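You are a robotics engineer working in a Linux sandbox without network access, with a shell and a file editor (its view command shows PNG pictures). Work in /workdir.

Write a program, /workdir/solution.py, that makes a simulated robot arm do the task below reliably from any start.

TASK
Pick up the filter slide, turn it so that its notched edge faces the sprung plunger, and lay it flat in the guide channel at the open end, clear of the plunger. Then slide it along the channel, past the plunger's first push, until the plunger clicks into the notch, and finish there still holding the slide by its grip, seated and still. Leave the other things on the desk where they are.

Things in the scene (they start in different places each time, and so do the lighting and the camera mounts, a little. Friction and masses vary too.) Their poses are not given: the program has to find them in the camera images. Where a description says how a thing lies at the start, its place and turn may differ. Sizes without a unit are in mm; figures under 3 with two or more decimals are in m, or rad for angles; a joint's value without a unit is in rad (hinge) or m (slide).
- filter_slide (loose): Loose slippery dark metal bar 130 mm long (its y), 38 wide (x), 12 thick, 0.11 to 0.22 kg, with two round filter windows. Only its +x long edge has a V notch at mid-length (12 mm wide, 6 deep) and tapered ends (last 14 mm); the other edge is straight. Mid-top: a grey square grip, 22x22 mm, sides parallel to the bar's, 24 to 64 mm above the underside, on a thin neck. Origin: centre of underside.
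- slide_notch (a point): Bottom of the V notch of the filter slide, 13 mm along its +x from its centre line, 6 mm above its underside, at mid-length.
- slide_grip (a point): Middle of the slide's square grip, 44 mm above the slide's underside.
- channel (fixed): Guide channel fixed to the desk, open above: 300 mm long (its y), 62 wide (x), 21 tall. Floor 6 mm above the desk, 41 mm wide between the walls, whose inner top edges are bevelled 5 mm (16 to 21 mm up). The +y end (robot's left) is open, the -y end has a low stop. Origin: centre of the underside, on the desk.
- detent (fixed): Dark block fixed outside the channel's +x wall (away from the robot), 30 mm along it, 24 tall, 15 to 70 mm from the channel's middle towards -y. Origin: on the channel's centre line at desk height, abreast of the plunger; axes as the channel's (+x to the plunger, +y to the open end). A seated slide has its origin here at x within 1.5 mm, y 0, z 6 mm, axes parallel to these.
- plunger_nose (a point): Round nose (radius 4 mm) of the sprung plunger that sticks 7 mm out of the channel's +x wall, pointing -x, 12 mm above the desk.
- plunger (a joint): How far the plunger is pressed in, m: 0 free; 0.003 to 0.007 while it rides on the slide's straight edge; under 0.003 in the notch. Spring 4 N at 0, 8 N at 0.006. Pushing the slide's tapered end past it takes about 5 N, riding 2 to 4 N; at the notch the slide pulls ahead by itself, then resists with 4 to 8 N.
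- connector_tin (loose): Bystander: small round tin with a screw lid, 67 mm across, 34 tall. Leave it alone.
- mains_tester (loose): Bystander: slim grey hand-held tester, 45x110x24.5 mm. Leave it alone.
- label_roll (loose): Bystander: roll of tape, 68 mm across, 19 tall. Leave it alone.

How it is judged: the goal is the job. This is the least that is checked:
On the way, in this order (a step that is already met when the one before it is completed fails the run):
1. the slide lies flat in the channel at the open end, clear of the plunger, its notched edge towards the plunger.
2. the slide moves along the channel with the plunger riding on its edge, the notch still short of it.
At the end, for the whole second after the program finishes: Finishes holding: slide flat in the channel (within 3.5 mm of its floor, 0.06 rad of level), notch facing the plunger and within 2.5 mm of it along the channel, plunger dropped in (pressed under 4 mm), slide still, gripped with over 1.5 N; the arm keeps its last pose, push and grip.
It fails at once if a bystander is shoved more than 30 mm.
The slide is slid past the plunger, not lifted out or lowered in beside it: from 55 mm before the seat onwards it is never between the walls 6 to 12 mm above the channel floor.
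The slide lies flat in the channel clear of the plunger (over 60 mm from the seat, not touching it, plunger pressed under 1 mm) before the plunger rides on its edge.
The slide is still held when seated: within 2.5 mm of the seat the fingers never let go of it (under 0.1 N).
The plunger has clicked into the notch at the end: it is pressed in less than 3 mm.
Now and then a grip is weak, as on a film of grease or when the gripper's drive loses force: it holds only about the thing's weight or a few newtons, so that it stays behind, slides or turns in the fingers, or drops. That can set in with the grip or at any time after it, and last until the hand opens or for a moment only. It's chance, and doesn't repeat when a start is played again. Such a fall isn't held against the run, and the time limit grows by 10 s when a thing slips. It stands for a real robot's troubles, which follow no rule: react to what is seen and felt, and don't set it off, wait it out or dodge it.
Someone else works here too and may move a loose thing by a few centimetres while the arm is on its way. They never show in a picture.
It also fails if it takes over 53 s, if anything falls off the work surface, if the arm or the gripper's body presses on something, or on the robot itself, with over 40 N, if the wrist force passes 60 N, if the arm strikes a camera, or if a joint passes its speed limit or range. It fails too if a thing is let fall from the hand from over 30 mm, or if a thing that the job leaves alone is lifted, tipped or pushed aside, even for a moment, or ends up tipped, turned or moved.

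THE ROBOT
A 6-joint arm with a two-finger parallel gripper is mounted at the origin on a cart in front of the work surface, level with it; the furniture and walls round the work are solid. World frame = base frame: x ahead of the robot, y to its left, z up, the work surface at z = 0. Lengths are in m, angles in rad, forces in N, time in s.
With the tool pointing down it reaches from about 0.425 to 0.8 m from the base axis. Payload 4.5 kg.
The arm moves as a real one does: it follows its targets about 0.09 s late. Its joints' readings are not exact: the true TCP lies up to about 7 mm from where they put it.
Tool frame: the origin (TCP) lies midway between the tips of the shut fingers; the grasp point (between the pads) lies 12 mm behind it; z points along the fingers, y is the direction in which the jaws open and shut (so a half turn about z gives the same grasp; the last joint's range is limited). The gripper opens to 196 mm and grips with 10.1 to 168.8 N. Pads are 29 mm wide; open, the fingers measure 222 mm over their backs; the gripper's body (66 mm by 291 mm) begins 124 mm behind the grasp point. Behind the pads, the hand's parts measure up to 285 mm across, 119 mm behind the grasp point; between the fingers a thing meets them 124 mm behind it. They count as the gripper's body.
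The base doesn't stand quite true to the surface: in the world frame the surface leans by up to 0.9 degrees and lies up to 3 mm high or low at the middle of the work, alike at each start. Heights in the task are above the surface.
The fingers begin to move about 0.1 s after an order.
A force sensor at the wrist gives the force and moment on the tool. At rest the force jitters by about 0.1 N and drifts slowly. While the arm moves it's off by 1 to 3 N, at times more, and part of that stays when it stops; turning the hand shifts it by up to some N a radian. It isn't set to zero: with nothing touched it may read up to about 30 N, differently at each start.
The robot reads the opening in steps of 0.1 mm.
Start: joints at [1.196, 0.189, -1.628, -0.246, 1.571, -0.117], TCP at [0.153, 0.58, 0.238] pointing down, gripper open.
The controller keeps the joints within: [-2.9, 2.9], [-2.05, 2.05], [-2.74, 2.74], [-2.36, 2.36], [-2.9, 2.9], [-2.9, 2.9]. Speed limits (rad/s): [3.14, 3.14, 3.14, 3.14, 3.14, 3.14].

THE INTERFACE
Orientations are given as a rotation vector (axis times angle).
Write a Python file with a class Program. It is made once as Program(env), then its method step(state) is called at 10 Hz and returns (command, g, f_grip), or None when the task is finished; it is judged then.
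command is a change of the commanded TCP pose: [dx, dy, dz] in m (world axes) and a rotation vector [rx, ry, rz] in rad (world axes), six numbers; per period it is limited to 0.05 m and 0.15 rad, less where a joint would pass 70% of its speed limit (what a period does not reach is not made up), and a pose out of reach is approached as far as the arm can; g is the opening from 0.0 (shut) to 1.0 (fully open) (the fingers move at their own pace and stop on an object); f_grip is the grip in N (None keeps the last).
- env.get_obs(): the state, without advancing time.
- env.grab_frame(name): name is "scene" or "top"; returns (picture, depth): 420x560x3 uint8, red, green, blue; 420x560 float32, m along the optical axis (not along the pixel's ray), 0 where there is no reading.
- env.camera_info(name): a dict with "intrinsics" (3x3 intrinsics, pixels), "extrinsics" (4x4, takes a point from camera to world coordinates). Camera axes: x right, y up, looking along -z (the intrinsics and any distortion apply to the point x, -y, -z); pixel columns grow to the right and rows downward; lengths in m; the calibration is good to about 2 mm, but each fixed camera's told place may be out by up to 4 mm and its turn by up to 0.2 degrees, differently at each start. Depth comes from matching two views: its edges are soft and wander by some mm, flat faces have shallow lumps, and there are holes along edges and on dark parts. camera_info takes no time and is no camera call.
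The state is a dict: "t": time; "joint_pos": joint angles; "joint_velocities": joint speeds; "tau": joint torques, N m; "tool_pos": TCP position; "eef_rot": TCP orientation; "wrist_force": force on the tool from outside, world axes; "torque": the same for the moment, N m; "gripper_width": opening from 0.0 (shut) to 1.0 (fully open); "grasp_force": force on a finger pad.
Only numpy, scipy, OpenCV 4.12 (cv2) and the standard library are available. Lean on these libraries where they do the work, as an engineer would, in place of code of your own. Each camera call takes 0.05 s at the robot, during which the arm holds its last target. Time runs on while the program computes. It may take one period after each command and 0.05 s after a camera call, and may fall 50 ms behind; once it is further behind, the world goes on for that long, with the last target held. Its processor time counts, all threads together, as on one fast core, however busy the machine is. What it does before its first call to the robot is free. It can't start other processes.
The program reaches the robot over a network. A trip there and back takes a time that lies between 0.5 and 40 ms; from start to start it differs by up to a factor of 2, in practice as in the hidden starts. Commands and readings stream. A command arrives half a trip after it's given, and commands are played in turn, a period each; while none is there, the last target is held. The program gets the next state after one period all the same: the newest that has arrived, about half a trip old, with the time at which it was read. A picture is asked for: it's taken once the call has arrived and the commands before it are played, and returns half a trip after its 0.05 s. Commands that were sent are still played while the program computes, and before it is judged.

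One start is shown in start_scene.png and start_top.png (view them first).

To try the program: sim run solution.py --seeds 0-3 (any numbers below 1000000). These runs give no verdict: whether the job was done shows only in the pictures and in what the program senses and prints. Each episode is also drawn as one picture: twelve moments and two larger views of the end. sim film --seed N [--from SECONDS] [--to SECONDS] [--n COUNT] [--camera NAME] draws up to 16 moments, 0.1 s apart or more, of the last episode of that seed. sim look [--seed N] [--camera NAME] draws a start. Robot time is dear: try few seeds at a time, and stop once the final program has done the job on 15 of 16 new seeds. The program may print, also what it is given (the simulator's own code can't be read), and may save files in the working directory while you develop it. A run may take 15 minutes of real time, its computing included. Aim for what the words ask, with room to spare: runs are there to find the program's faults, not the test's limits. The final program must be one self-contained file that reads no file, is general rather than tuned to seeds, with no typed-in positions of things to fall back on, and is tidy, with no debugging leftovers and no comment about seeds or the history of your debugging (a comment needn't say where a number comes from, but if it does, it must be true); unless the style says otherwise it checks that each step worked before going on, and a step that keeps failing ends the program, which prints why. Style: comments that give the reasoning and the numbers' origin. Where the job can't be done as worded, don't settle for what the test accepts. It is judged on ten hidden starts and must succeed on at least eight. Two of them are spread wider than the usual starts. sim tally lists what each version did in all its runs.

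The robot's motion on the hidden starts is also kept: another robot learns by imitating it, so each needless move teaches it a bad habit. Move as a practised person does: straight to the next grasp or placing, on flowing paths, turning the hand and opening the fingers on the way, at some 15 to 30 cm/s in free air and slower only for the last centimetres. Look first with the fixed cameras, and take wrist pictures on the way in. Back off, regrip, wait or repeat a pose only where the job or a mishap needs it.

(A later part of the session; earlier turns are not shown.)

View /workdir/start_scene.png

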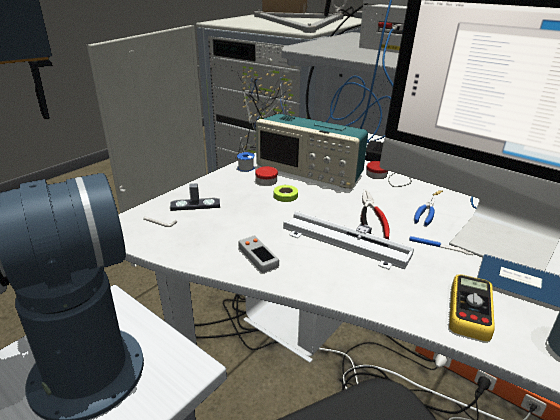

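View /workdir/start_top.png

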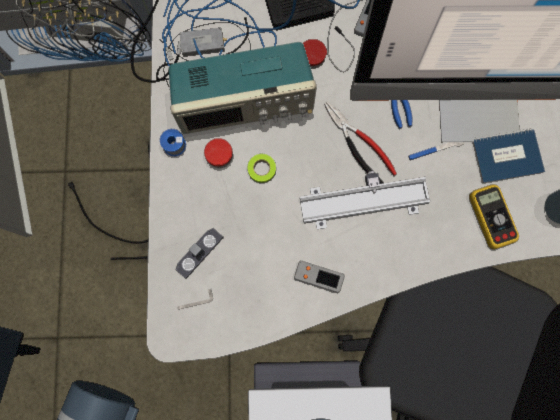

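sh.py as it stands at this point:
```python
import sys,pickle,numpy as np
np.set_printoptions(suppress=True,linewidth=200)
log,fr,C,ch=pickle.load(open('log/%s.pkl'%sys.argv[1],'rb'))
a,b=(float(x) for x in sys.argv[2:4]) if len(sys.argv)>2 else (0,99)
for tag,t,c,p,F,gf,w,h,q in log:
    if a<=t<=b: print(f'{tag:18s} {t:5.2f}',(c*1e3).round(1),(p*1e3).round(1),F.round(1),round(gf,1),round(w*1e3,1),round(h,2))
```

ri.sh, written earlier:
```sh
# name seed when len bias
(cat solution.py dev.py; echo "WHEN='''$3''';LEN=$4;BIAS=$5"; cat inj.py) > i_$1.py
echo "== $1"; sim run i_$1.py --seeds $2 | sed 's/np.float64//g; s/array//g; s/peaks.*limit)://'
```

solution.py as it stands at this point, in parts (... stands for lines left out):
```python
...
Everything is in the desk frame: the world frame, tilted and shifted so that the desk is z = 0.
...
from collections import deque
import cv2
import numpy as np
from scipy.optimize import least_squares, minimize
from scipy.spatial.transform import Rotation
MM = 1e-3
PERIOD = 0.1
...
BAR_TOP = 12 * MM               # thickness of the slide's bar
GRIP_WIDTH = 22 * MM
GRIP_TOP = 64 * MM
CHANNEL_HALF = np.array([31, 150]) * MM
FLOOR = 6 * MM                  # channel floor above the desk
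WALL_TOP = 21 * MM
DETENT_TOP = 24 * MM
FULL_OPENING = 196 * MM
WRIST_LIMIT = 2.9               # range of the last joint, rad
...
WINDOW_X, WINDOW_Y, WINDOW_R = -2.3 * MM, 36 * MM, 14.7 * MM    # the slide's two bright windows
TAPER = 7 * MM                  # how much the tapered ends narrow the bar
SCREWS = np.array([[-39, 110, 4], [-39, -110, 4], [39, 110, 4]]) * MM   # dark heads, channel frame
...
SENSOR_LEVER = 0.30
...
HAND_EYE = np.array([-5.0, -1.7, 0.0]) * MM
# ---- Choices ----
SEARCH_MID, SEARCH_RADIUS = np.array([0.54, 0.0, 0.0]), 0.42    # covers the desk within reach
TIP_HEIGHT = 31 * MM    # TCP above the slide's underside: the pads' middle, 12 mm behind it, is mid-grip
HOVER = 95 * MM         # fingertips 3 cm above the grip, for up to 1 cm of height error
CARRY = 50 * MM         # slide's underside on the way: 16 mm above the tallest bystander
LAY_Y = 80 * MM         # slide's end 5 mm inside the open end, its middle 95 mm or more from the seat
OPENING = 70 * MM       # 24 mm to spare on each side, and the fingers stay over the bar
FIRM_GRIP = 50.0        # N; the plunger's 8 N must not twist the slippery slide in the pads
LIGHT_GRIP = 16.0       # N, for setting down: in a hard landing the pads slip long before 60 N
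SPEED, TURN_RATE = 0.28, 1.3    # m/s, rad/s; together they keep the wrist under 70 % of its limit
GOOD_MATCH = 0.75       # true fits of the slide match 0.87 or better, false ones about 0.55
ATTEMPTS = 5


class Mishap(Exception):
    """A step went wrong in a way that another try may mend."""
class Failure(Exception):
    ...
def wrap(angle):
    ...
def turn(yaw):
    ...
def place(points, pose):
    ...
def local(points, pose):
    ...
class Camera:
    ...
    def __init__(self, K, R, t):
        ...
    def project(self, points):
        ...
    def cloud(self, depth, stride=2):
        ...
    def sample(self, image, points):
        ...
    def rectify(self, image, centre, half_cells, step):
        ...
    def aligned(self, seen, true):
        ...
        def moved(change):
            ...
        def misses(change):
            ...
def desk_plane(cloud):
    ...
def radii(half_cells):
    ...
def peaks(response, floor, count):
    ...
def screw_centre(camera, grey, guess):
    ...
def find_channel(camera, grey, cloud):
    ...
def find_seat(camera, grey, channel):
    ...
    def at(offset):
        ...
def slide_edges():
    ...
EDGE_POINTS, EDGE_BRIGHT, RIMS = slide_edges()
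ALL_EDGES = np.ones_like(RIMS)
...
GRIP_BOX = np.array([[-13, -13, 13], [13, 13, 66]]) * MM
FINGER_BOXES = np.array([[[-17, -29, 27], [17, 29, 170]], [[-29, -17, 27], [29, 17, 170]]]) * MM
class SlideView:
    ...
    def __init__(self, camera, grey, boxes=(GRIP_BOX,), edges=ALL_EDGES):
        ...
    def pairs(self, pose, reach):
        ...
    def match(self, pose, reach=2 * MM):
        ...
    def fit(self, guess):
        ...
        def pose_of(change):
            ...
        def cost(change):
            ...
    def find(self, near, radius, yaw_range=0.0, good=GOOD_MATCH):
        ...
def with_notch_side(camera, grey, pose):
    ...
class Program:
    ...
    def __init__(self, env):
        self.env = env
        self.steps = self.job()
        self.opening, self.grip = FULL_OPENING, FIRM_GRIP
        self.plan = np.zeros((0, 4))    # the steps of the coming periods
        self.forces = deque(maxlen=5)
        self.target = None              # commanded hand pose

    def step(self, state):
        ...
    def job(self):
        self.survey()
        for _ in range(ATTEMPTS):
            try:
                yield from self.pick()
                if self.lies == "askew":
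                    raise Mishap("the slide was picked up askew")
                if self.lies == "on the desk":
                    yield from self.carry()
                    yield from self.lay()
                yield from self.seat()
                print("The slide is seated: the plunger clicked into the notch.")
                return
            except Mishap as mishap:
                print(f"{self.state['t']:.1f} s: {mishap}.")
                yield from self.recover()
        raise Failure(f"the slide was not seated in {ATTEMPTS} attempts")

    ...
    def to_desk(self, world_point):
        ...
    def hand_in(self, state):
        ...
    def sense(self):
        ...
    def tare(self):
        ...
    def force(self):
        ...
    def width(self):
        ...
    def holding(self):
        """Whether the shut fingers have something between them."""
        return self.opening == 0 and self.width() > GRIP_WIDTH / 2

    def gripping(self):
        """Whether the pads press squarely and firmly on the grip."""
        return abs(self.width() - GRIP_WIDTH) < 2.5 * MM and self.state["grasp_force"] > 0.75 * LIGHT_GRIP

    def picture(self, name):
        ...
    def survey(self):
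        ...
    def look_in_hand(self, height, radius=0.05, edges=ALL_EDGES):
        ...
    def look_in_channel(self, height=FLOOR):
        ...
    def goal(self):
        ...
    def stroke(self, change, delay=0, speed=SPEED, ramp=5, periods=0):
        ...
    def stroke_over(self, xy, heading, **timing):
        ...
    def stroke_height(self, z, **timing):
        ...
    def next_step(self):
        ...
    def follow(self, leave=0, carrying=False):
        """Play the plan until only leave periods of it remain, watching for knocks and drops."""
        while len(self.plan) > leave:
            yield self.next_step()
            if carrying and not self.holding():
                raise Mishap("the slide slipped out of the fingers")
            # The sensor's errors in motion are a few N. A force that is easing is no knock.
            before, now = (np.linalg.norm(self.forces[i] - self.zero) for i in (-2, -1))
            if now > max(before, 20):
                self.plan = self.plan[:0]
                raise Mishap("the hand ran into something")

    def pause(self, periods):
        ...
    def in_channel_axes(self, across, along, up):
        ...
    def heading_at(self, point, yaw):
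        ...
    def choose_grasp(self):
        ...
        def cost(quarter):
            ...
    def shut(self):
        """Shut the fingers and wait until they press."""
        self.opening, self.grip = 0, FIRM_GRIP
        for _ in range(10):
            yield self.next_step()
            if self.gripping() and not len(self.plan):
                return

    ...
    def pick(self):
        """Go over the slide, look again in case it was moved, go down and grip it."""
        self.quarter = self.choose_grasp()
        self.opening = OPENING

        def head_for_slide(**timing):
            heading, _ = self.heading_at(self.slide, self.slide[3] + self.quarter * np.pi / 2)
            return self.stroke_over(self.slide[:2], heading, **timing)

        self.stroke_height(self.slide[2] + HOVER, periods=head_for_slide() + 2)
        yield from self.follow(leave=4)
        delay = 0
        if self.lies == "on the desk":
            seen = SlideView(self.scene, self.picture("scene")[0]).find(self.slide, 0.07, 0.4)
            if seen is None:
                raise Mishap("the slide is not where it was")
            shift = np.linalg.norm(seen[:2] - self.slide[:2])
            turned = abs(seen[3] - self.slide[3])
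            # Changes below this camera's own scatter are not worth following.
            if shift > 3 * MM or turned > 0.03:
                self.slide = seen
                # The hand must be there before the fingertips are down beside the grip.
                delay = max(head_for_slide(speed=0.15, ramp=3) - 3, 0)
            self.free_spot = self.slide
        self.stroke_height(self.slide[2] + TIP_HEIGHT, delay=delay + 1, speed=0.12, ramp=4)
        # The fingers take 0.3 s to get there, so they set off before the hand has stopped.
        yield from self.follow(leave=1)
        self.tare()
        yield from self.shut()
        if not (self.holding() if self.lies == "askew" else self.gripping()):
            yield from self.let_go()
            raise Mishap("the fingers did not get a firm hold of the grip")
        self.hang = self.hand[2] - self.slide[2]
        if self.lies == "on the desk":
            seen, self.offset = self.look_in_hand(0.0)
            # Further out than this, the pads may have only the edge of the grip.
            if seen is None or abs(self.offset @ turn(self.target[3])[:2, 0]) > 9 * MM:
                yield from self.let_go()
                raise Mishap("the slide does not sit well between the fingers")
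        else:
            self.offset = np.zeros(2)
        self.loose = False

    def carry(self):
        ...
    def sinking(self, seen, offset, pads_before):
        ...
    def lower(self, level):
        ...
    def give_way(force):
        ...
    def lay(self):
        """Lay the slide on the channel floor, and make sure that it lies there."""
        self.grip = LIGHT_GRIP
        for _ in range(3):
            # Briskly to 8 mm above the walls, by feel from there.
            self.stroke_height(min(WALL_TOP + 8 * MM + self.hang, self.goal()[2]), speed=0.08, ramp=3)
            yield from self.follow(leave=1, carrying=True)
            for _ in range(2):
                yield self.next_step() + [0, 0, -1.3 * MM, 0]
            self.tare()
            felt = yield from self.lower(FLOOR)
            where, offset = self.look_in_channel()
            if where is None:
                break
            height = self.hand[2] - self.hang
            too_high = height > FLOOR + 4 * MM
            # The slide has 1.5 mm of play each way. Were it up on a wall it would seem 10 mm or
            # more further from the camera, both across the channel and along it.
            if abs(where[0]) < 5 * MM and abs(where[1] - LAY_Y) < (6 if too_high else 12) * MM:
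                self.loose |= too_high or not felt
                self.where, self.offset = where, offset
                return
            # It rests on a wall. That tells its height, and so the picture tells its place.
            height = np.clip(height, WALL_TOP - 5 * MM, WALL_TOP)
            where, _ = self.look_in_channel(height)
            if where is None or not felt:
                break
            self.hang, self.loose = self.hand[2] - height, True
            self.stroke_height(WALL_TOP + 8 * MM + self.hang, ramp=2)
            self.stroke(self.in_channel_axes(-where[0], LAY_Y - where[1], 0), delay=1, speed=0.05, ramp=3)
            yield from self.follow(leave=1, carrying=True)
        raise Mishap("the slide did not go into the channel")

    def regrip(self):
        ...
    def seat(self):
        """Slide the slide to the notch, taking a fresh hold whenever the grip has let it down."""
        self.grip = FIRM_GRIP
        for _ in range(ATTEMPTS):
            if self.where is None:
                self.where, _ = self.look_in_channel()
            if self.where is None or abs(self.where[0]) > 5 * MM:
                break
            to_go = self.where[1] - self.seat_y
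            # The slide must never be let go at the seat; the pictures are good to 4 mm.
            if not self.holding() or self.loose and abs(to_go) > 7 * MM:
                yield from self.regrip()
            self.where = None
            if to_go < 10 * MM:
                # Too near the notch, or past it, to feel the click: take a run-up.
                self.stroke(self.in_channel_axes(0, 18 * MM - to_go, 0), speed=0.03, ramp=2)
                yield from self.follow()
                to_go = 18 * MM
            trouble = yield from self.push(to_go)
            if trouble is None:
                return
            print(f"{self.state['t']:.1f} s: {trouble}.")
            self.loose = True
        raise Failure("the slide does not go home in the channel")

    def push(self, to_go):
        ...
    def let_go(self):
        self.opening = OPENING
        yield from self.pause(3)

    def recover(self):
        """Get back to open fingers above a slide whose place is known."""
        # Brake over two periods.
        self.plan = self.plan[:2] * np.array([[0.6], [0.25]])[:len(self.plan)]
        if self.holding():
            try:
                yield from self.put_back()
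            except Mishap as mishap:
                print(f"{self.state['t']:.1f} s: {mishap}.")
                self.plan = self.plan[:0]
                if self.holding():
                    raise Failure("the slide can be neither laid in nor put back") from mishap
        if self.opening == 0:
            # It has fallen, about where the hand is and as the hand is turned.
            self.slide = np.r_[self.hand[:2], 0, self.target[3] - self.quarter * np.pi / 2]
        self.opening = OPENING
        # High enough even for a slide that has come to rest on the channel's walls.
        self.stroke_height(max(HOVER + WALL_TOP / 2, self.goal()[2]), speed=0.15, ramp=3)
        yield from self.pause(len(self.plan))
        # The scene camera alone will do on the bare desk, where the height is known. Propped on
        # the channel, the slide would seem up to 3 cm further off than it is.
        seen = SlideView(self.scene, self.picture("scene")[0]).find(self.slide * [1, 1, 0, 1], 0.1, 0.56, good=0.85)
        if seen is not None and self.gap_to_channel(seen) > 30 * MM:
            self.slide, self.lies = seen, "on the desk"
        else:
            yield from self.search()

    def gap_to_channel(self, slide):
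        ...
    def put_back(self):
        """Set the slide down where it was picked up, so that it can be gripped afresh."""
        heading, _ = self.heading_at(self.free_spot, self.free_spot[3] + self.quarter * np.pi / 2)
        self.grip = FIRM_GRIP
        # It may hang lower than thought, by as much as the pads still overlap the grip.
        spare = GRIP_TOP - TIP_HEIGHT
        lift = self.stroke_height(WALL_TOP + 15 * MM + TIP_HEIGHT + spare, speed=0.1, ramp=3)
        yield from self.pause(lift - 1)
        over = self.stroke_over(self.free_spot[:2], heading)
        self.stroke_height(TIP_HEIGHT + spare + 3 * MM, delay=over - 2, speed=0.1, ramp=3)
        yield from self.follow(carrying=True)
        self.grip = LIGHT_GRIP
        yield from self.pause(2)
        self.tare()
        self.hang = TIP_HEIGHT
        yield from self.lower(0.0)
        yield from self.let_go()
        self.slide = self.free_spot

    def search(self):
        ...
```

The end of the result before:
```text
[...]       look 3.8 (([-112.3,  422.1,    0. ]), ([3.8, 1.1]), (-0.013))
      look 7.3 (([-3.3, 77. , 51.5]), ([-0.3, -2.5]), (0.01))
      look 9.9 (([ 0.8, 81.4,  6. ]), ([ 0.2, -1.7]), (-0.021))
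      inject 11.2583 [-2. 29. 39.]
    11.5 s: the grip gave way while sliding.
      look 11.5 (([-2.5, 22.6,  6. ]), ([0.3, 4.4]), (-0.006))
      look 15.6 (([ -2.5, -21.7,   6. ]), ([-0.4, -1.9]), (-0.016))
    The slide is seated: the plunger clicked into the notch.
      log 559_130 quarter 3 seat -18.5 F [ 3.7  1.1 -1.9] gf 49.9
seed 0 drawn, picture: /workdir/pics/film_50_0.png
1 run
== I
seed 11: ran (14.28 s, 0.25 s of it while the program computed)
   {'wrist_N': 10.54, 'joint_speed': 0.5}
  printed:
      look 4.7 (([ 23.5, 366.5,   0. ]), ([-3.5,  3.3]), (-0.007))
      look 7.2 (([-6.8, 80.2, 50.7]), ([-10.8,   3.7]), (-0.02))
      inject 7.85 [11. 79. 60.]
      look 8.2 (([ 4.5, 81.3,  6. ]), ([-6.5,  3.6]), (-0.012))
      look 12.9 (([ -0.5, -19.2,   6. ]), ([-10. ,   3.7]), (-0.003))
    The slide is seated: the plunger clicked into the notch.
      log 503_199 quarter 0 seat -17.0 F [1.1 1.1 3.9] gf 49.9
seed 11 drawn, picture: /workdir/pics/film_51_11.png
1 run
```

```bash
cd /workdir; sim film --seed 9 --from 6.0 --to 6.8 --n 9; ls -t pics | head -2
```

```text
picture: /workdir/pics/part_0_9.png
part_0_9.png
film_51_11.png
```

View /workdir/pics/part_0_9.png

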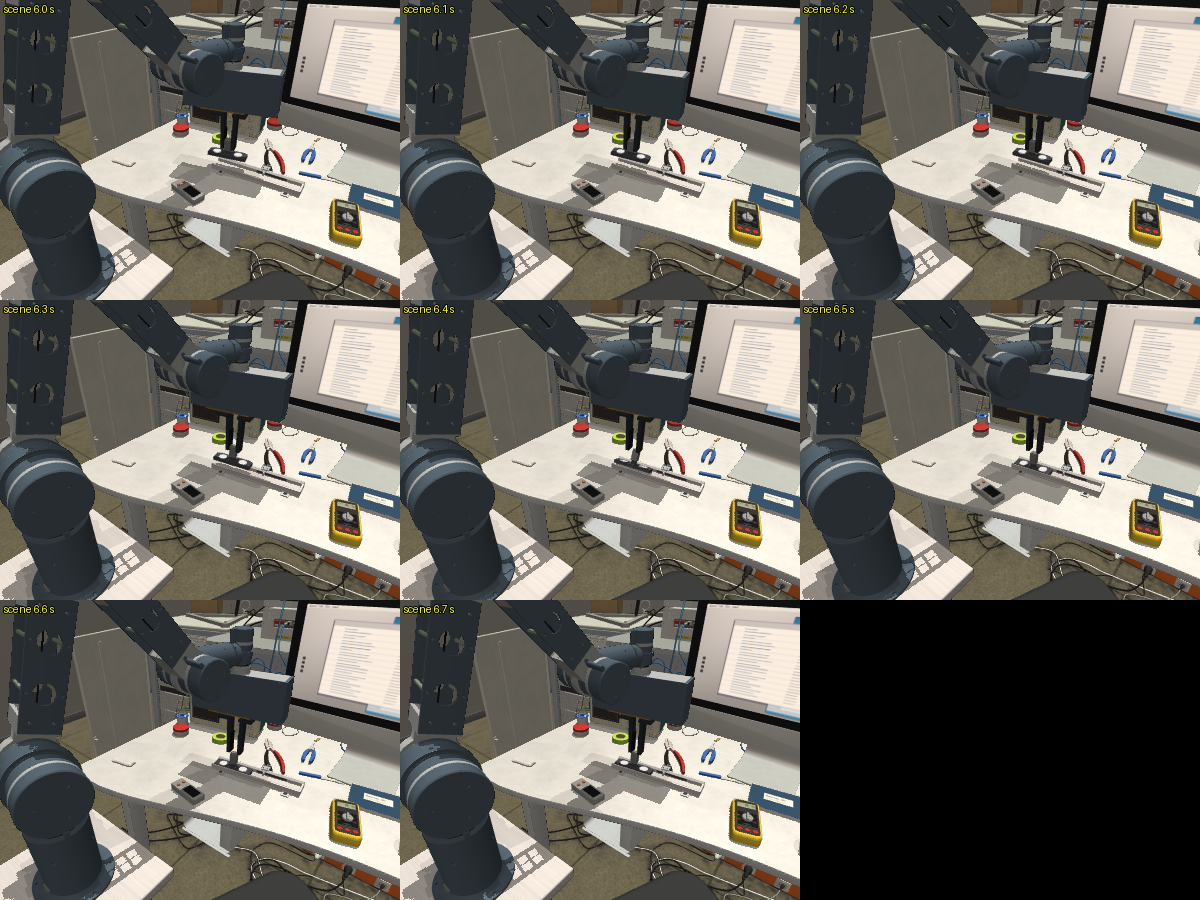

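```bash
cd /workdir; python3 - <<'E'
s=open('solution.py').read()
def R(a,b):
    global s
    assert s.count(a)==1,a
    s=s.replace(a,b)
R('''FIRM_GRIP = 50.0        # N; the plunger's 8 N must not twist the slippery slide in the pads
LIGHT_GRIP = 16.0       # N, for setting down: in a hard landing the pads slip long before 60 N
''','''LIGHT_GRIP = 20.0       # N, in the air: ample for 2 N of weight, yet meant to slip in a hard landing
FIRM_GRIP = 50.0        # N, in the channel: the plunger's 8 N must not twist the slide in the pads
''')
R("FULL_OPENING, FIRM_GRIP","FULL_OPENING, LIGHT_GRIP")
R("        self.opening, self.grip = 0, FIRM_GRIP\n","        self.opening = 0\n")
R("        self.opening = OPENING\n\n        def head","        self.opening, self.grip = OPENING, LIGHT_GRIP\n\n        def head")
R('''it lies there."""
        self.grip = LIGHT_GRIP
''','''it lies there."""
''')
R('''        self.grip = LIGHT_GRIP
        yield from self.pause(2)''','''        yield from self.pause(2)''')
R('''        self.grip = FIRM_GRIP
        # It may''','''        # It may''')
R("0.75 * LIGHT_GRIP","0.6 * LIGHT_GRIP")
R("self.width() > GRIP_WIDTH / 2","self.width() > GRIP_WIDTH - 4 * MM")
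R('''            if carrying and not self.holding():
''','''            # The pads' force tells of a drop a period before the fingers have closed on nothing.
            if carrying and not (self.holding() and self.state["grasp_force"] > 0.5):
''')
R('''        # Brake over two periods.
        self.plan = self.plan[:2] * np.array([[0.6], [0.25]])[:len(self.plan)]
''','''        # Brake over two periods, but end any descent at once: the fingertips may be just above
        # the fallen slide's grip. Rise until they clear it even if it rests on the walls.
        self.plan = self.plan[:2] * np.array([[0.6], [0.25]])[:len(self.plan)] * [1, 1, 0, 1]
        self.stroke([0, 0, max(self.hand[2] - self.target[2], 0), 0], ramp=1)
        self.stroke_height(max(GRIP_TOP + WALL_TOP + 20 * MM, self.goal()[2]), speed=0.15, ramp=3)
        yield from self.pause(2)
''')
R('''        # High enough even for a slide that has come to rest on the channel's walls.
        self.stroke_height(max(HOVER + WALL_TOP / 2, self.goal()[2]), speed=0.15, ramp=3)
''','''        self.stroke_height(max(HOVER, self.goal()[2]), speed=0.15, ramp=3)
''')
R('''        lift = self.stroke_height(WALL_TOP + 15 * MM + TIP_HEIGHT + spare, speed=0.1, ramp=3)
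        yield from self.pause(lift - 1)
''','''        yield from self.pause(len(self.plan) - 1)
''')
R('''                yield from self.seat()
''','''                yield from self.seat()
''')
open('solution.py','w').write(s)
E
bash ri.sh D 9 "tag.startswith('carry') and p[1]<95" 2 0
bash ri.sh E 13 "tag.startswith('carry') and p[1]<170" 2 0
bash ri.sh J 2 "tag.startswith('carry') and p[1]<190" 2 0
bash ri.sh B 4 "tag.startswith('carry')" 1 0
```

```text
== D
seed 9: ran (16.67 s, 0.28 s of it while the program computed)
   {'wrist_N': 11.45, 'joint_speed': 0.3}; upsets: ['filter_slide was moved 22 mm at 2.5 s']
  printed:
      look 4.4 (([ 13.9, 239. ,   0. ]), ([ 5.1, -1.7]), (0.014))
      inject 6.0333 [-4. 90. 83.]
      look 6.1 (([-2.6, 84.9, 51.1]), ([1.6, 1.1]), (0.009))
    6.3 s: the slide slipped out of the fingers.
      look 11.2 (([ 1.1, 83.8,  6. ]), ([0.6, 1.2]), (-0.011))
      look 15.3 (([ -0.7, -20.9,   6. ]), ([0.1, 1.6]), (-0.004))
    The slide is seated: the plunger clicked into the notch.
      log 577_129 quarter 0 seat -20.5 F [-1.6  2.6  3.3] gf 50.0
seed 9 drawn, picture: /workdir/pics/film_52_9.png
1 run
== E
seed 13: ran (32.55 s, 0.19 s of it while the program computed)
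   {'wrist_N': 6.88, 'joint_speed': 0.5}; upsets: ['filter_slide was moved 32 mm at 2.4 s']
  printed:
      look 4.9 (([ 51.3, 358.1,   0. ]), ([ 0.2, -0.8]), (0.004))
      inject 6.95 [ 14. 157.  82.]
    7.2 s: the slide slipped out of the fingers.
    12.0 s: the slide was picked up askew.
      look 21.0 (([ 50.3, 355.1,   0. ]), ([ 0.5, -0.6]), (0.003))
      look 23.7 (([ 0.7, 83.4, 50.7]), ([1.1, 1.6]), (-0.008))
      look 26.3 (([ 0.5, 80.4,  6. ]), ([1.1, 1.7]), (-0.008))
      look 31.2 (([ -0.1, -19.1,   6. ]), ([1.8, 2.7]), (-0.008))
    The slide is seated: the plunger clicked into the notch.
      log 529_191 quarter 0 seat -16.5 F [ 0.7  1.  -0.2] gf 50.0
seed 13 drawn, picture: /workdir/pics/film_53_13.png
1 run
== J
seed 2: ran (22.8 s, 0.27 s of it while the program computed)
   {'wrist_N': 24.69, 'joint_speed': 0.21}; upsets: ['filter_slide was moved 19 mm at 2.1 s']
  printed:
      look 4.0 (([-137.1,  291.4,    0. ]), ([ 0.8, -1.3]), (0.0))
      inject 5.2167 [-60. 173.  83.]
    5.5 s: the slide slipped out of the fingers.
      look 10.7 (([-139.8,  286.8,    0. ]), ([ 0.5, -1.5]), (-0.011))
      look 12.5 (([-5.1, 85.4, 50.7]), ([-2.7,  2.8]), (-0.004))
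      look 15.5 (([ 0.1, 80.3,  6. ]), ([-1. ,  2.4]), (-0.033))
      look 21.4 (([ -1.4, -31.3,   6. ]), ([-0.8,  3.5]), (-0.039))
    The slide is seated: the plunger clicked into the notch.
      log 519_184 quarter 0 seat -28.8 F [ 4.   1.9 -2.8] gf 50.0
seed 2 drawn, picture: /workdir/pics/film_54_2.png
1 run
== B
seed 4: ran (25.0 s, 0.28 s of it while the program computed)
   {'wrist_N': 9.65, 'joint_speed': 0.4}
  printed:
      look 4.1 (([-106.1,  435.6,    0. ]), ([-2.7, -0.9]), (0.021))
      inject 4.0583 [-104.  437.   32.]
    4.3 s: the slide slipped out of the fingers.
      look 11.2 (([-108. ,  435.2,    0. ]), ([-2.5, -0.7]), (0.023))
      look 13.5 (([-9. , 78.2, 51.7]), ([-11.8,  -2.1]), (-0.033))
      sunk ((0.007463350775282133), ([-0.00191392,  0.00414495]))
      look 15.6 (([ 8.5, 86.6,  6. ]), ([6.3, 8.7]), (-0.019))
      look 15.6 (([-2. , 76.1, 16. ]), ([-6.2,  0.6]), (-0.037))
      look 18.2 (([ 1.2, 81.1,  6. ]), ([-5. ,  1.3]), (-0.041))
      look 23.6 (([ -1.4, -50.6,   6. ]), ([-6.8,  2.3]), (-0.022))
    The slide is seated: the plunger clicked into the notch.
      log 572_114 quarter 0 seat -48.0 F [-1.   1.9  4.1] gf 49.9
seed 4 drawn, picture: /workdir/pics/film_55_4.png
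1 run
```

```bash
cd /workdir; python3 sh.py 572_114 11 16|awk 'NR%2||NR>30'; echo;python3 sh.py 519_184 5.2 6.4; python3 sh.py 519_184 7.5 9.5;  python3 sh.py 519_184 14 22
```

View /workdir/pics/film_53_13.png

```text
pick/shut          11.03 [-105.8  436.    31. ] [-105.9  436.5   31.6] [0.  0.  0.5] 0.0 57.9 -1.35
carry/follow       11.23 [-105.8  436.    34.2] [-105.7  436.5   31.7] [0.4 0.2 1.3] 20.0 21.8 -1.35
carry/follow       11.49 [-105.8  436.    56.3] [-107.   435.4   34.2] [-0.2 -0.1 -4.1] 20.0 21.8 -1.35
carry/follow       11.69 [-105.2  433.9   78.5] [-105.9  436.1   57.6] [ 0.1  0.1 -1.1] 20.0 21.8 -1.34
carry/follow       11.89 [-97.5 408.5  81.7] [-104.4  432.9   79. ] [-0.2  0.7  1.1] 20.0 21.8 -1.26
carry/follow       12.09 [-82.7 360.   81.7] [-96.3 406.   82.5] [-0.1  0.6  0. ] 14.4 21.8 -1.1
carry/follow       12.29 [-67.2 309.3  81.7] [-81.5 357.8  82.4] [ 0.1  0.1 -2.1] 20.0 21.8 -0.94
carry/follow       12.49 [-51.8 258.6  81.7] [-66.  307.   82.4] [ 0.1  0.1 -1.5] 20.0 21.8 -0.78
carry/follow       12.69 [-36.3 207.9  81.7] [-50.5 256.4  82.4] [ 0.1  0.1 -0.9] 20.0 21.8 -0.62
carry/follow       12.89 [-20.9 157.3  81.7] [-35.1 205.7  82.4] [ 0.1  0.1 -0.7] 20.0 21.8 -0.46
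carry/follow       13.09 [ -6.1 108.7  81.7] [-19.6 155.   82.4] [ 0.2  0.2 -0.6] 20.0 21.8 -0.3
carry/follow       13.29 [ 1.7 83.4 81.7] [ -5.3 107.8  83.3] [ 0.3 -0.4 -1.2] 20.0 21.8 -0.22
lay/follow         13.49 [ 2.4 80.  80. ] [ 1.8 83.8 83.4] [ 0.2 -0.5 -0.7] 20.0 21.8 -0.21
lay/follow         13.76 [ 2.7 76.4 69.8] [ 3.1 80.1 80.5] [ 0.2  0.3 -0. ] 20.0 21.8 -0.21
lay                13.96 [ 2.7 76.4 65.6] [ 2.7 76.8 70.2] [ 0.   0.  -1.4] 20.0 21.8 -0.21
lay/lower          14.16 [ 2.7 76.4 63. ] [ 2.8 76.8 65.9] [ 0.  -0.   0.3] 20.0 21.8 -0.21
lay/lower          14.26 [ 2.7 76.4 61.7] [ 2.9 76.8 64.7] [0.  0.1 0.2] 20.0 21.8 -0.21
lay/lower          14.36 [ 2.7 76.4 60.4] [ 2.9 76.8 63.4] [0.  0.  0.3] 20.0 21.8 -0.21
lay/lower          14.46 [ 2.7 76.4 59.1] [ 2.9 76.8 62.1] [0.  0.1 0.6] 20.0 21.8 -0.21
lay/lower          14.56 [ 2.7 76.4 57.8] [ 2.8 76.8 60.8] [0.1 0.  0.6] 20.0 21.8 -0.21
lay/lower          14.66 [ 2.7 76.4 56.5] [ 2.8 76.8 59.5] [0.  0.  0.5] 20.0 21.8 -0.21
lay/lower          14.76 [ 2.7 76.4 55.2] [ 2.8 76.8 58.1] [0.  0.  0.4] 20.0 21.8 -0.21
lay/lower          14.86 [ 2.7 76.4 53.9] [ 2.8 76.8 56.8] [0.  0.  0.2] 20.0 21.8 -0.21
lay/lower          14.96 [ 2.7 76.4 52.6] [ 2.8 76.8 55.5] [0.1 0.  0.2] 20.0 21.8 -0.21
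lay/lower          15.06 [ 2.7 76.4 51.3] [ 2.8 76.8 54.2] [ 0.1 -0.   0.1] 20.0 21.8 -0.21
lay/lower          15.16 [ 2.7 76.4 50. ] [ 2.8 76.8 52.9] [ 0.1  0.  -0.3] 20.0 21.8 -0.21
lay/lower          15.26 [ 2.8 76.4 48.7] [ 3.2 76.8 52. ] [1.2 0.2 1.9] 20.0 21.8 -0.21
lay/lower          15.36 [ 4.  76.4 50.1] [ 3.8 76.8 51.2] [2.8 0.4 4.2] 20.0 21.8 -0.21
lay/lower          15.46 [ 4.  76.4 50.2] [ 4.2 76.8 50.8] [3.3 0.6 5.2] 20.0 21.8 -0.21
lay/follow         15.56 [ 4.  76.4 57. ] [ 4.2 76.8 50.8] [4.1 0.4 3.1] 20.0 21.8 -0.21
lay/follow         15.78 [ 4.5 77.3 63.8] [ 3.7 76.8 51.4] [3.  0.3 1.4] 20.0 21.8 -0.21
lay/follow         15.88 [ 5.4 79.3 63.8] [ 2.2 76.7 55.8] [-0.2 -0.2 -0.6] 20.0 21.8 -0.21
lay/follow         15.98 [ 5.9 80.2 63.8] [ 4.  77.6 62.4] [ 0.2 -0.1  1.6] 20.0 21.8 -0.21

carry/follow        5.22 [-31.6 128.   81.7] [-60.3 173.   82.6] [ 0.4  0.2 -3.4] 20.0 21.8 -0.05
carry/follow        5.32 [-17.6 106.5  81.7] [-45.1 149.6  82.6] [ 0.5  0.2 -3.2] 20.0 21.8 -0.12
carry/follow        5.42 [-7.4 90.9 81.7] [-29.9 126.6  82.8] [1.8 0.8 1.4] 3.4 23.3 -0.17
recover/pause       5.52 [-4.3 86.2 85.7] [-16.6 106.1  82.9] [1.  0.  0.1] 0.2 23.5 -0.19
recover/pause       5.62 [-4.  85.7 93.9] [-8.1 91.8 83.3] [ 1.3 -1.  -2.2] 20.0 21.4 -0.19
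recover/put_back/pause  5.72 [ -4.   85.7 102.2] [-5.2 86.9 86.9] [ 1.  -0.3 -2.7] 20.0 21.4 -0.19
recover/put_back/follow  5.82 [ -5.3  87.6 105. ] [-4.6 86.3 94.5] [ 0.8  0.2 -2.4] 20.0 21.4 -0.18
recover/put_back/follow  5.92 [-10.3  95.3 105. ] [ -4.1  86.3 102.4] [ 1.  -0.1  0. ] 20.0 21.4 -0.16
recover/put_back/follow  6.02 [-20.2 110.5 105. ] [ -5.5  89.2 105.8] [ 1.2 -0.4 -0.8] 20.0 21.4 -0.11
recover/put_back/follow  6.12 [-33.9 131.5 105. ] [-11.7  98.1 105.7] [ 1.1 -0.5 -1.8] 20.0 21.4 -0.04
recover/put_back/follow  6.22 [-48.8 154.5 105. ] [-22.2 114.1 105.5] [ 1.  -0.3 -1.8] 20.0 21.4 0.04
recover/put_back/follow  6.32 [-63.8 177.4 105. ] [-35.8 135.1 105.4] [ 0.7 -0.  -1.3] 20.0 21.4 0.12
recover/put_back/pause  7.52 [-138.4  292.    67. ] [-138.7  292.6   70.4] [-0.  0. -3.] 20.0 21.4 0.49
recover/put_back/pause  7.62 [-138.4  292.    67. ] [-138.7  292.6   68. ] [ 0.   0.  -1.9] 20.0 21.4 0.49
recover/put_back/lower  7.72 [-138.4  292.    65.7] [-138.4  292.7   67.8] [0.  0.  0.2] 20.0 21.4 0.49
recover/put_back/lower  7.82 [-138.4  292.    64.4] [-138.3  292.8   67.6] [0.1 0.  0.8] 20.0 21.4 0.49
recover/put_back/lower  7.92 [-138.4  292.    63.1] [-138.4  292.8   66.3] [0.  0.  0.4] 20.0 21.4 0.49
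recover/put_back/lower  8.02 [-138.4  292.    61.8] [-138.4  292.6   64.9] [0.1 0.1 0.7] 20.0 21.4 0.49
recover/put_back/lower  8.12 [-138.4  292.    63.5] [-137.6  292.9   64.4] [-3.2 -0.8 13.5] 20.0 21.4 0.49
recover/put_back/let_go/pause  8.22 [-138.4  292.    63.5] [-136.9  293.1   64.4] [-3.6 -1.2 14.9] 20.0 21.4 0.49
recover/put_back/let_go/pause  8.32 [-138.4  292.    63.5] [-137.5  292.6   64.2] [-1.3 -1.2 10.8] 20.0 21.4 0.49
recover/put_back/let_go/pause  8.42 [-138.4  292.    63.5] [-138.2  292.4   63.7] [-0.  0.  2.] 0.0 33.4 0.49
recover/pause       8.52 [-138.4  292.    66.1] [-138.4  292.3   63.6] [-0.  -0.   1.8] 0.0 54.4 0.49
recover/pause       8.62 [-138.4  292.    74. ] [-138.9  292.1   63.8] [-0.  -0.   0.7] 0.0 67.9 0.49
recover/pause       8.72 [-138.4  292.    84.5] [-139.1  292.    67.3] [-0.  -0.  -0.3] 0.0 69.8 0.49
recover/pause       8.82 [-138.4  292.    92.4] [-138.7  292.    75.5] [0.  0.  1.2] 0.0 70.0 0.49
recover/pause       8.92 [-138.4  292.    95. ] [-138.3  292.1   85.4] [0.1 0.  1.9] 0.0 70.0 0.49
pick/follow         9.02 [-138.6  291.6   95. ] [-138.   292.1   92.7] [0.1 0.  3.2] 0.0 70.0 0.5
pick/follow         9.18 [-139.2  290.5   95. ] [-138.3  292.    95.5] [-0.   0.   1.5] 0.0 70.0 0.5
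pick/follow         9.28 [-140.1  289.1   95. ] [-138.3  291.9   95.8] [0.1 0.1 1.9] 0.0 70.0 0.5
pick/follow         9.38 [-140.7  288.    95. ] [-139.   290.9   95.8] [0.  0.1 2.1] 0.0 70.0 0.5
lay/lower          14.07 [ 2.1 77.9 47.1] [ 3.4 78.3 48.2] [-4.   0.2  5.8] 20.0 21.8 -0.2
lay/lower          14.17 [ 0.9 77.9 47.8] [ 3.5 78.2 48. ] [-14.5   1.6  24.9] 20.0 21.8 -0.2
lay/lower          14.27 [ 0.9 77.9 46.5] [ 2.4 78.2 47.6] [ 0.   0.1 -0.5] 20.0 21.8 -0.2
lay/lower          14.37 [ 0.9 77.9 45.2] [ 0.9 78.3 47.1] [ 0.   0.1 -0.1] 20.0 21.8 -0.2
lay/lower          14.47 [ 0.9 77.9 43.9] [ 0.8 78.2 46.9] [0.  0.  0.5] 20.0 21.8 -0.2
lay/lower          14.57 [ 0.9 77.9 42.6] [ 1.1 78.2 46. ] [0.  0.  0.4] 20.0 21.8 -0.2
lay/lower          14.67 [ 0.9 77.9 41.3] [ 1.  78.2 44.6] [-0.   0.   0.5] 20.0 21.8 -0.2
lay/lower          14.77 [ 0.9 77.9 40. ] [ 1.  78.2 43.1] [0.  0.1 0. ] 20.0 21.8 -0.2
lay/lower          14.87 [ 0.9 77.9 38.7] [ 1.  78.2 41.8] [ 0.  0. -0.] 20.0 21.8 -0.2
lay/lower          14.97 [ 0.9 77.9 38.2] [ 0.9 78.2 40.4] [-0.   0.   0.3] 20.0 21.8 -0.2
lay/lower          15.07 [ 0.9 77.9 37.7] [ 0.9 78.2 39.3] [0.  0.  0.2] 20.0 21.8 -0.2
lay/lower          15.17 [ 0.9 77.9 37.2] [ 0.9 78.2 38.7] [0.  0.  0.1] 20.0 21.8 -0.2
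lay/lower          15.27 [ 0.9 77.9 36.7] [ 1.  78.2 38.2] [0.  0.  0.1] 20.0 21.8 -0.2
lay/lower          15.37 [ 0.9 77.9 36.9] [ 1.2 78.2 38. ] [-1.   0.7  4.4] 20.0 21.8 -0.2
seat/regrip/pause  15.47 [ 0.9 77.9 36.9] [ 1.6 78.2 38. ] [-1.6  0.7  7. ] 20.0 21.8 -0.2
seat/regrip/pause  15.63 [ 0.9 77.9 36.9] [ 1.6 78.1 38. ] [-0.8  0.4  7. ] 50.0 21.7 -0.2
seat/regrip/pause  15.73 [ 0.9 77.9 36.9] [ 1.1 78.2 37.5] [-0.1  0.   1.8] 0.0 33.8 -0.2
seat/regrip/follow 15.83 [ 1.  77.9 36.9] [ 0.9 78.2 37.3] [-0.   0.   1.7] 0.0 44.4 -0.2
seat/regrip/follow 15.93 [ 1.4 78.1 37. ] [ 0.8 78.3 37.2] [0.  0.  1.9] 0.0 45.9 -0.2
seat/regrip/follow 16.03 [ 1.6 78.2 37. ] [ 0.5 78.3 36.9] [-0.  0.  2.] 0.0 46.0 -0.2
seat/regrip/pause  16.13 [ 1.6 78.2 37. ] [ 0.7 78.3 36.9] [-0.   0.   1.6] 0.0 46.0 -0.2
seat/regrip/shut   16.23 [ 1.6 78.2 37. ] [ 1.2 78.2 37.2] [ 0. -0.  0.] 0.0 46.0 -0.2
seat/regrip/shut   16.33 [ 1.6 78.2 37. ] [ 1.4 78.2 37.3] [-0.   0.  -0.1] 0.0 46.0 -0.2
seat/regrip/shut   16.43 [ 1.6 78.2 37. ] [ 1.5 78.2 37.4] [ 0.   0.  -0.3] 0.0 33.9 -0.2
seat/push          16.53 [ 1.6 76.2 36.9] [ 1.6 78.3 37.4] [-0.1 -0.  -0.3] 50.0 21.7 -0.2
seat/push          16.63 [ 1.6 72.2 36.8] [ 1.6 78.3 37.5] [-0.1  0.8 -0.8] 50.0 21.7 -0.2
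seat/push          16.73 [ 1.6 66.2 36.8] [ 1.6 76.5 37.4] [-0.   0.8 -0.6] 50.0 21.7 -0.2
seat/push          16.83 [ 1.6 60.2 36.9] [ 1.7 72.2 37.4] [-0.   1.3  2.7] 50.0 21.7 -0.2
seat/push          16.93 [ 1.6 54.2 37. ] [ 1.7 66.3 37.4] [-0.1  1.1  3.2] 50.0 21.7 -0.2
seat/push          17.03 [ 1.6 48.2 37. ] [ 1.7 60.1 37.5] [-0.   0.9  1.2] 50.0 21.7 -0.2
seat/push          17.13 [ 1.6 42.3 36.9] [ 1.6 53.9 37.4] [ 0.   0.4 -1. ] 50.0 21.7 -0.2
seat/push          17.23 [ 1.6 37.2 36.8] [ 1.7 47.9 37.5] [-0.1  0.4 -0.3] 50.0 21.7 -0.2
seat/push          17.33 [ 1.6 32.8 36.8] [ 1.8 42.1 37.5] [-0.1  0.4  0.6] 50.0 21.7 -0.2
seat/push          17.43 [ 1.6 28.8 36.8] [ 1.8 37.1 37.5] [-0.1  0.6  0.4] 50.0 21.7 -0.2
seat/push          17.53 [ 1.6 24.8 36.8] [ 1.9 32.7 37.5] [-0.1  0.7  1.5] 50.0 21.7 -0.2
seat/push          17.63 [ 1.1 20.8 37.1] [ 1.9 29.5 37.5] [-4.4  5.   7.9] 50.0 21.7 -0.2
seat/push          17.73 [ 0.4 16.8 37.5] [ 1.7 25.9 37.5] [-5.4  6.   9.4] 50.0 21.7 -0.2
seat/push          17.83 [-0.3 12.8 38.1] [ 1.4 22.4 37.5] [-6.   7.  12.4] 50.0 21.7 -0.2
seat/push          17.93 [-1.1  8.8 38.4] [ 0.7 18.5 37.6] [-6.1  6.6  7.6] 50.0 21.7 -0.2
seat/push          18.03 [-0.7  4.8 38.3] [ 0.  14.2 37.9] [ 3.6  4.9 -2.2] 50.0 21.7 -0.2
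seat/push          18.13 [ 0.2  0.8 38.1] [-0.1 10.4 38.3] [ 7.1  5.6 -2.5] 50.0 21.7 -0.2
seat/push          18.23 [ 0.3 -3.2 38. ] [ 0.1  6.4 38.6] [ 1.7  4.3 -0.9] 50.0 21.7 -0.2
seat/push          18.33 [ 0.3 -7.2 37.9] [ 0.1  2.1 38.2] [ 0.6  4.2 -1.9] 50.0 21.7 -0.2
seat/push          18.43 [  0.3 -11.2  37.8] [ 0.1 -2.4 38.1] [ 0.1  4.1 -1.3] 50.0 21.7 -0.2
seat/push          18.53 [  0.3 -14.7  37.6] [ 0.1 -6.8 38.1] [-0.3  4.  -2.6] 50.0 21.7 -0.2
seat/push          18.63 [  0.3 -17.3  37.4] [  0.1 -11.   38. ] [-0.7  3.8 -1.9] 50.0 21.7 -0.2
seat/push          18.73 [  0.3 -19.3  37.3] [  0.1 -14.5  37.9] [-1.   3.5 -1.8] 50.0 21.7 -0.2
seat/push          18.83 [  0.2 -20.9  37.2] [  0.1 -17.2  37.8] [-1.4  3.2 -1.6] 50.0 21.7 -0.2
seat/push          18.93 [  0.1 -22.1  37.1] [  0.2 -19.2  37.7] [-1.9  3.  -0.6] 50.0 21.7 -0.2
seat/push          19.03 [ -0.  -23.3  37. ] [  0.1 -20.8  37.6] [-1.9  2.9 -0.1] 50.0 21.7 -0.2
seat/push          19.13 [ -0.  -24.5  37. ] [  0.1 -22.   37.7] [-0.6  3.3 -0.3] 50.0 21.7 -0.2
seat/push          19.23 [ -0.  -25.7  36.9] [  0.1 -23.2  37.6] [ 0.2  3.4 -0.1] 50.0 21.7 -0.2
seat/push          19.33 [ -0.  -26.9  36.9] [  0.1 -24.4  37.6] [-1.   3.3  1.4] 50.0 21.7 -0.2
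seat/push          19.43 [ -0.2 -28.1  37. ] [  0.1 -25.6  37.6] [-2.   3.3  2.3] 50.0 21.7 -0.2
seat/push          19.53 [ -0.2 -29.3  37. ] [  0.1 -26.9  37.6] [-0.7  2.7  0.7] 50.0 21.7 -0.2
seat/push          19.63 [ -0.2 -30.5  36.9] [  0.1 -28.1  37.7] [ 0.7  1.8 -1. ] 50.0 21.7 -0.2
seat/push          19.73 [ -0.1 -31.4  36.7] [  0.1 -29.6  37.7] [ 1.3 -2.5 -1.5] 50.0 21.7 -0.2
seat/push          19.83 [ -0.1 -32.4  36.7] [  0.1 -32.3  37.9] [ 1.3 -5.6 -0.6] 50.0 21.7 -0.2
seat/push          19.93 [ -0.1 -33.2  36.7] [  0.1 -32.8  37.7] [-0.3 -2.4  1.3] 50.0 21.7 -0.2
seat/push          20.03 [ -0.6 -33.6  36.9] [  0.2 -32.9  37.6] [-4.2 -0.3  6.3] 50.0 21.7 -0.2
seat/push          20.13 [ -0.6 -34.1  37.1] [  0.2 -33.2  37.6] [-1.  -0.4  3.2] 50.0 21.7 -0.2
seat/push          20.23 [ -0.6 -34.3  37.3] [  0.2 -33.3  37.6] [-0.9  0.5  6.2] 50.0 21.7 -0.2
seat/push          20.33 [ -0.6 -34.5  37.6] [  0.2 -33.4  37.6] [-0.5  0.9  6.5] 50.0 21.7 -0.2
seat/push          20.43 [ -0.6 -34.8  37.8] [  0.1 -33.5  37.6] [1.  0.3 4.1] 50.0 21.7 -0.2
seat/push          20.53 [ -0.1 -35.1  37.7] [  0.  -33.6  37.7] [ 4.2  0.4 -0.1] 50.0 21.7 -0.2
seat/push          20.63 [  0.5 -35.2  37.6] [  0.  -33.8  37.9] [ 4.9  1.1 -1.4] 50.0 21.7 -0.2
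seat/push          20.73 [  0.7 -35.5  37.4] [  0.1 -34.   37.9] [ 2.4  0.4 -2.5] 50.0 21.7 -0.2
seat/push          20.83 [  0.7 -35.6  37.3] [  0.2 -34.4  38. ] [-0.6  1.2 -1.6] 50.0 21.7 -0.2
seat/push          20.93 [  0.4 -35.5  37.3] [  0.2 -34.5  37.7] [-2.9  2.6  1.4] 50.0 21.7 -0.2
seat/push          21.03 [ -0.1 -35.2  37.4] [  0.3 -34.6  37.7] [-4.2  3.   3.8] 50.0 21.7 -0.2
seat/push          21.13 [ -0.5 -35.   37.6] [  0.3 -34.6  37.7] [-4.2  2.9  4. ] 50.0 21.7 -0.2
seat/push          21.23 [ -0.5 -35.   37.6] [  0.2 -34.6  37.7] [-0.4  1.8  1.1] 50.0 21.7 -0.2
seat/push          21.33 [ -0.1 -35.1  37.4] [  0.  -34.5  37.9] [ 3.9  1.4 -2.7] 50.0 21.7 -0.2
                   21.43 [ -0.1 -35.1  37.4] [  0.  -34.5  37.9] [ 4.   1.9 -2.8] 50.0 21.7 -0.2
```

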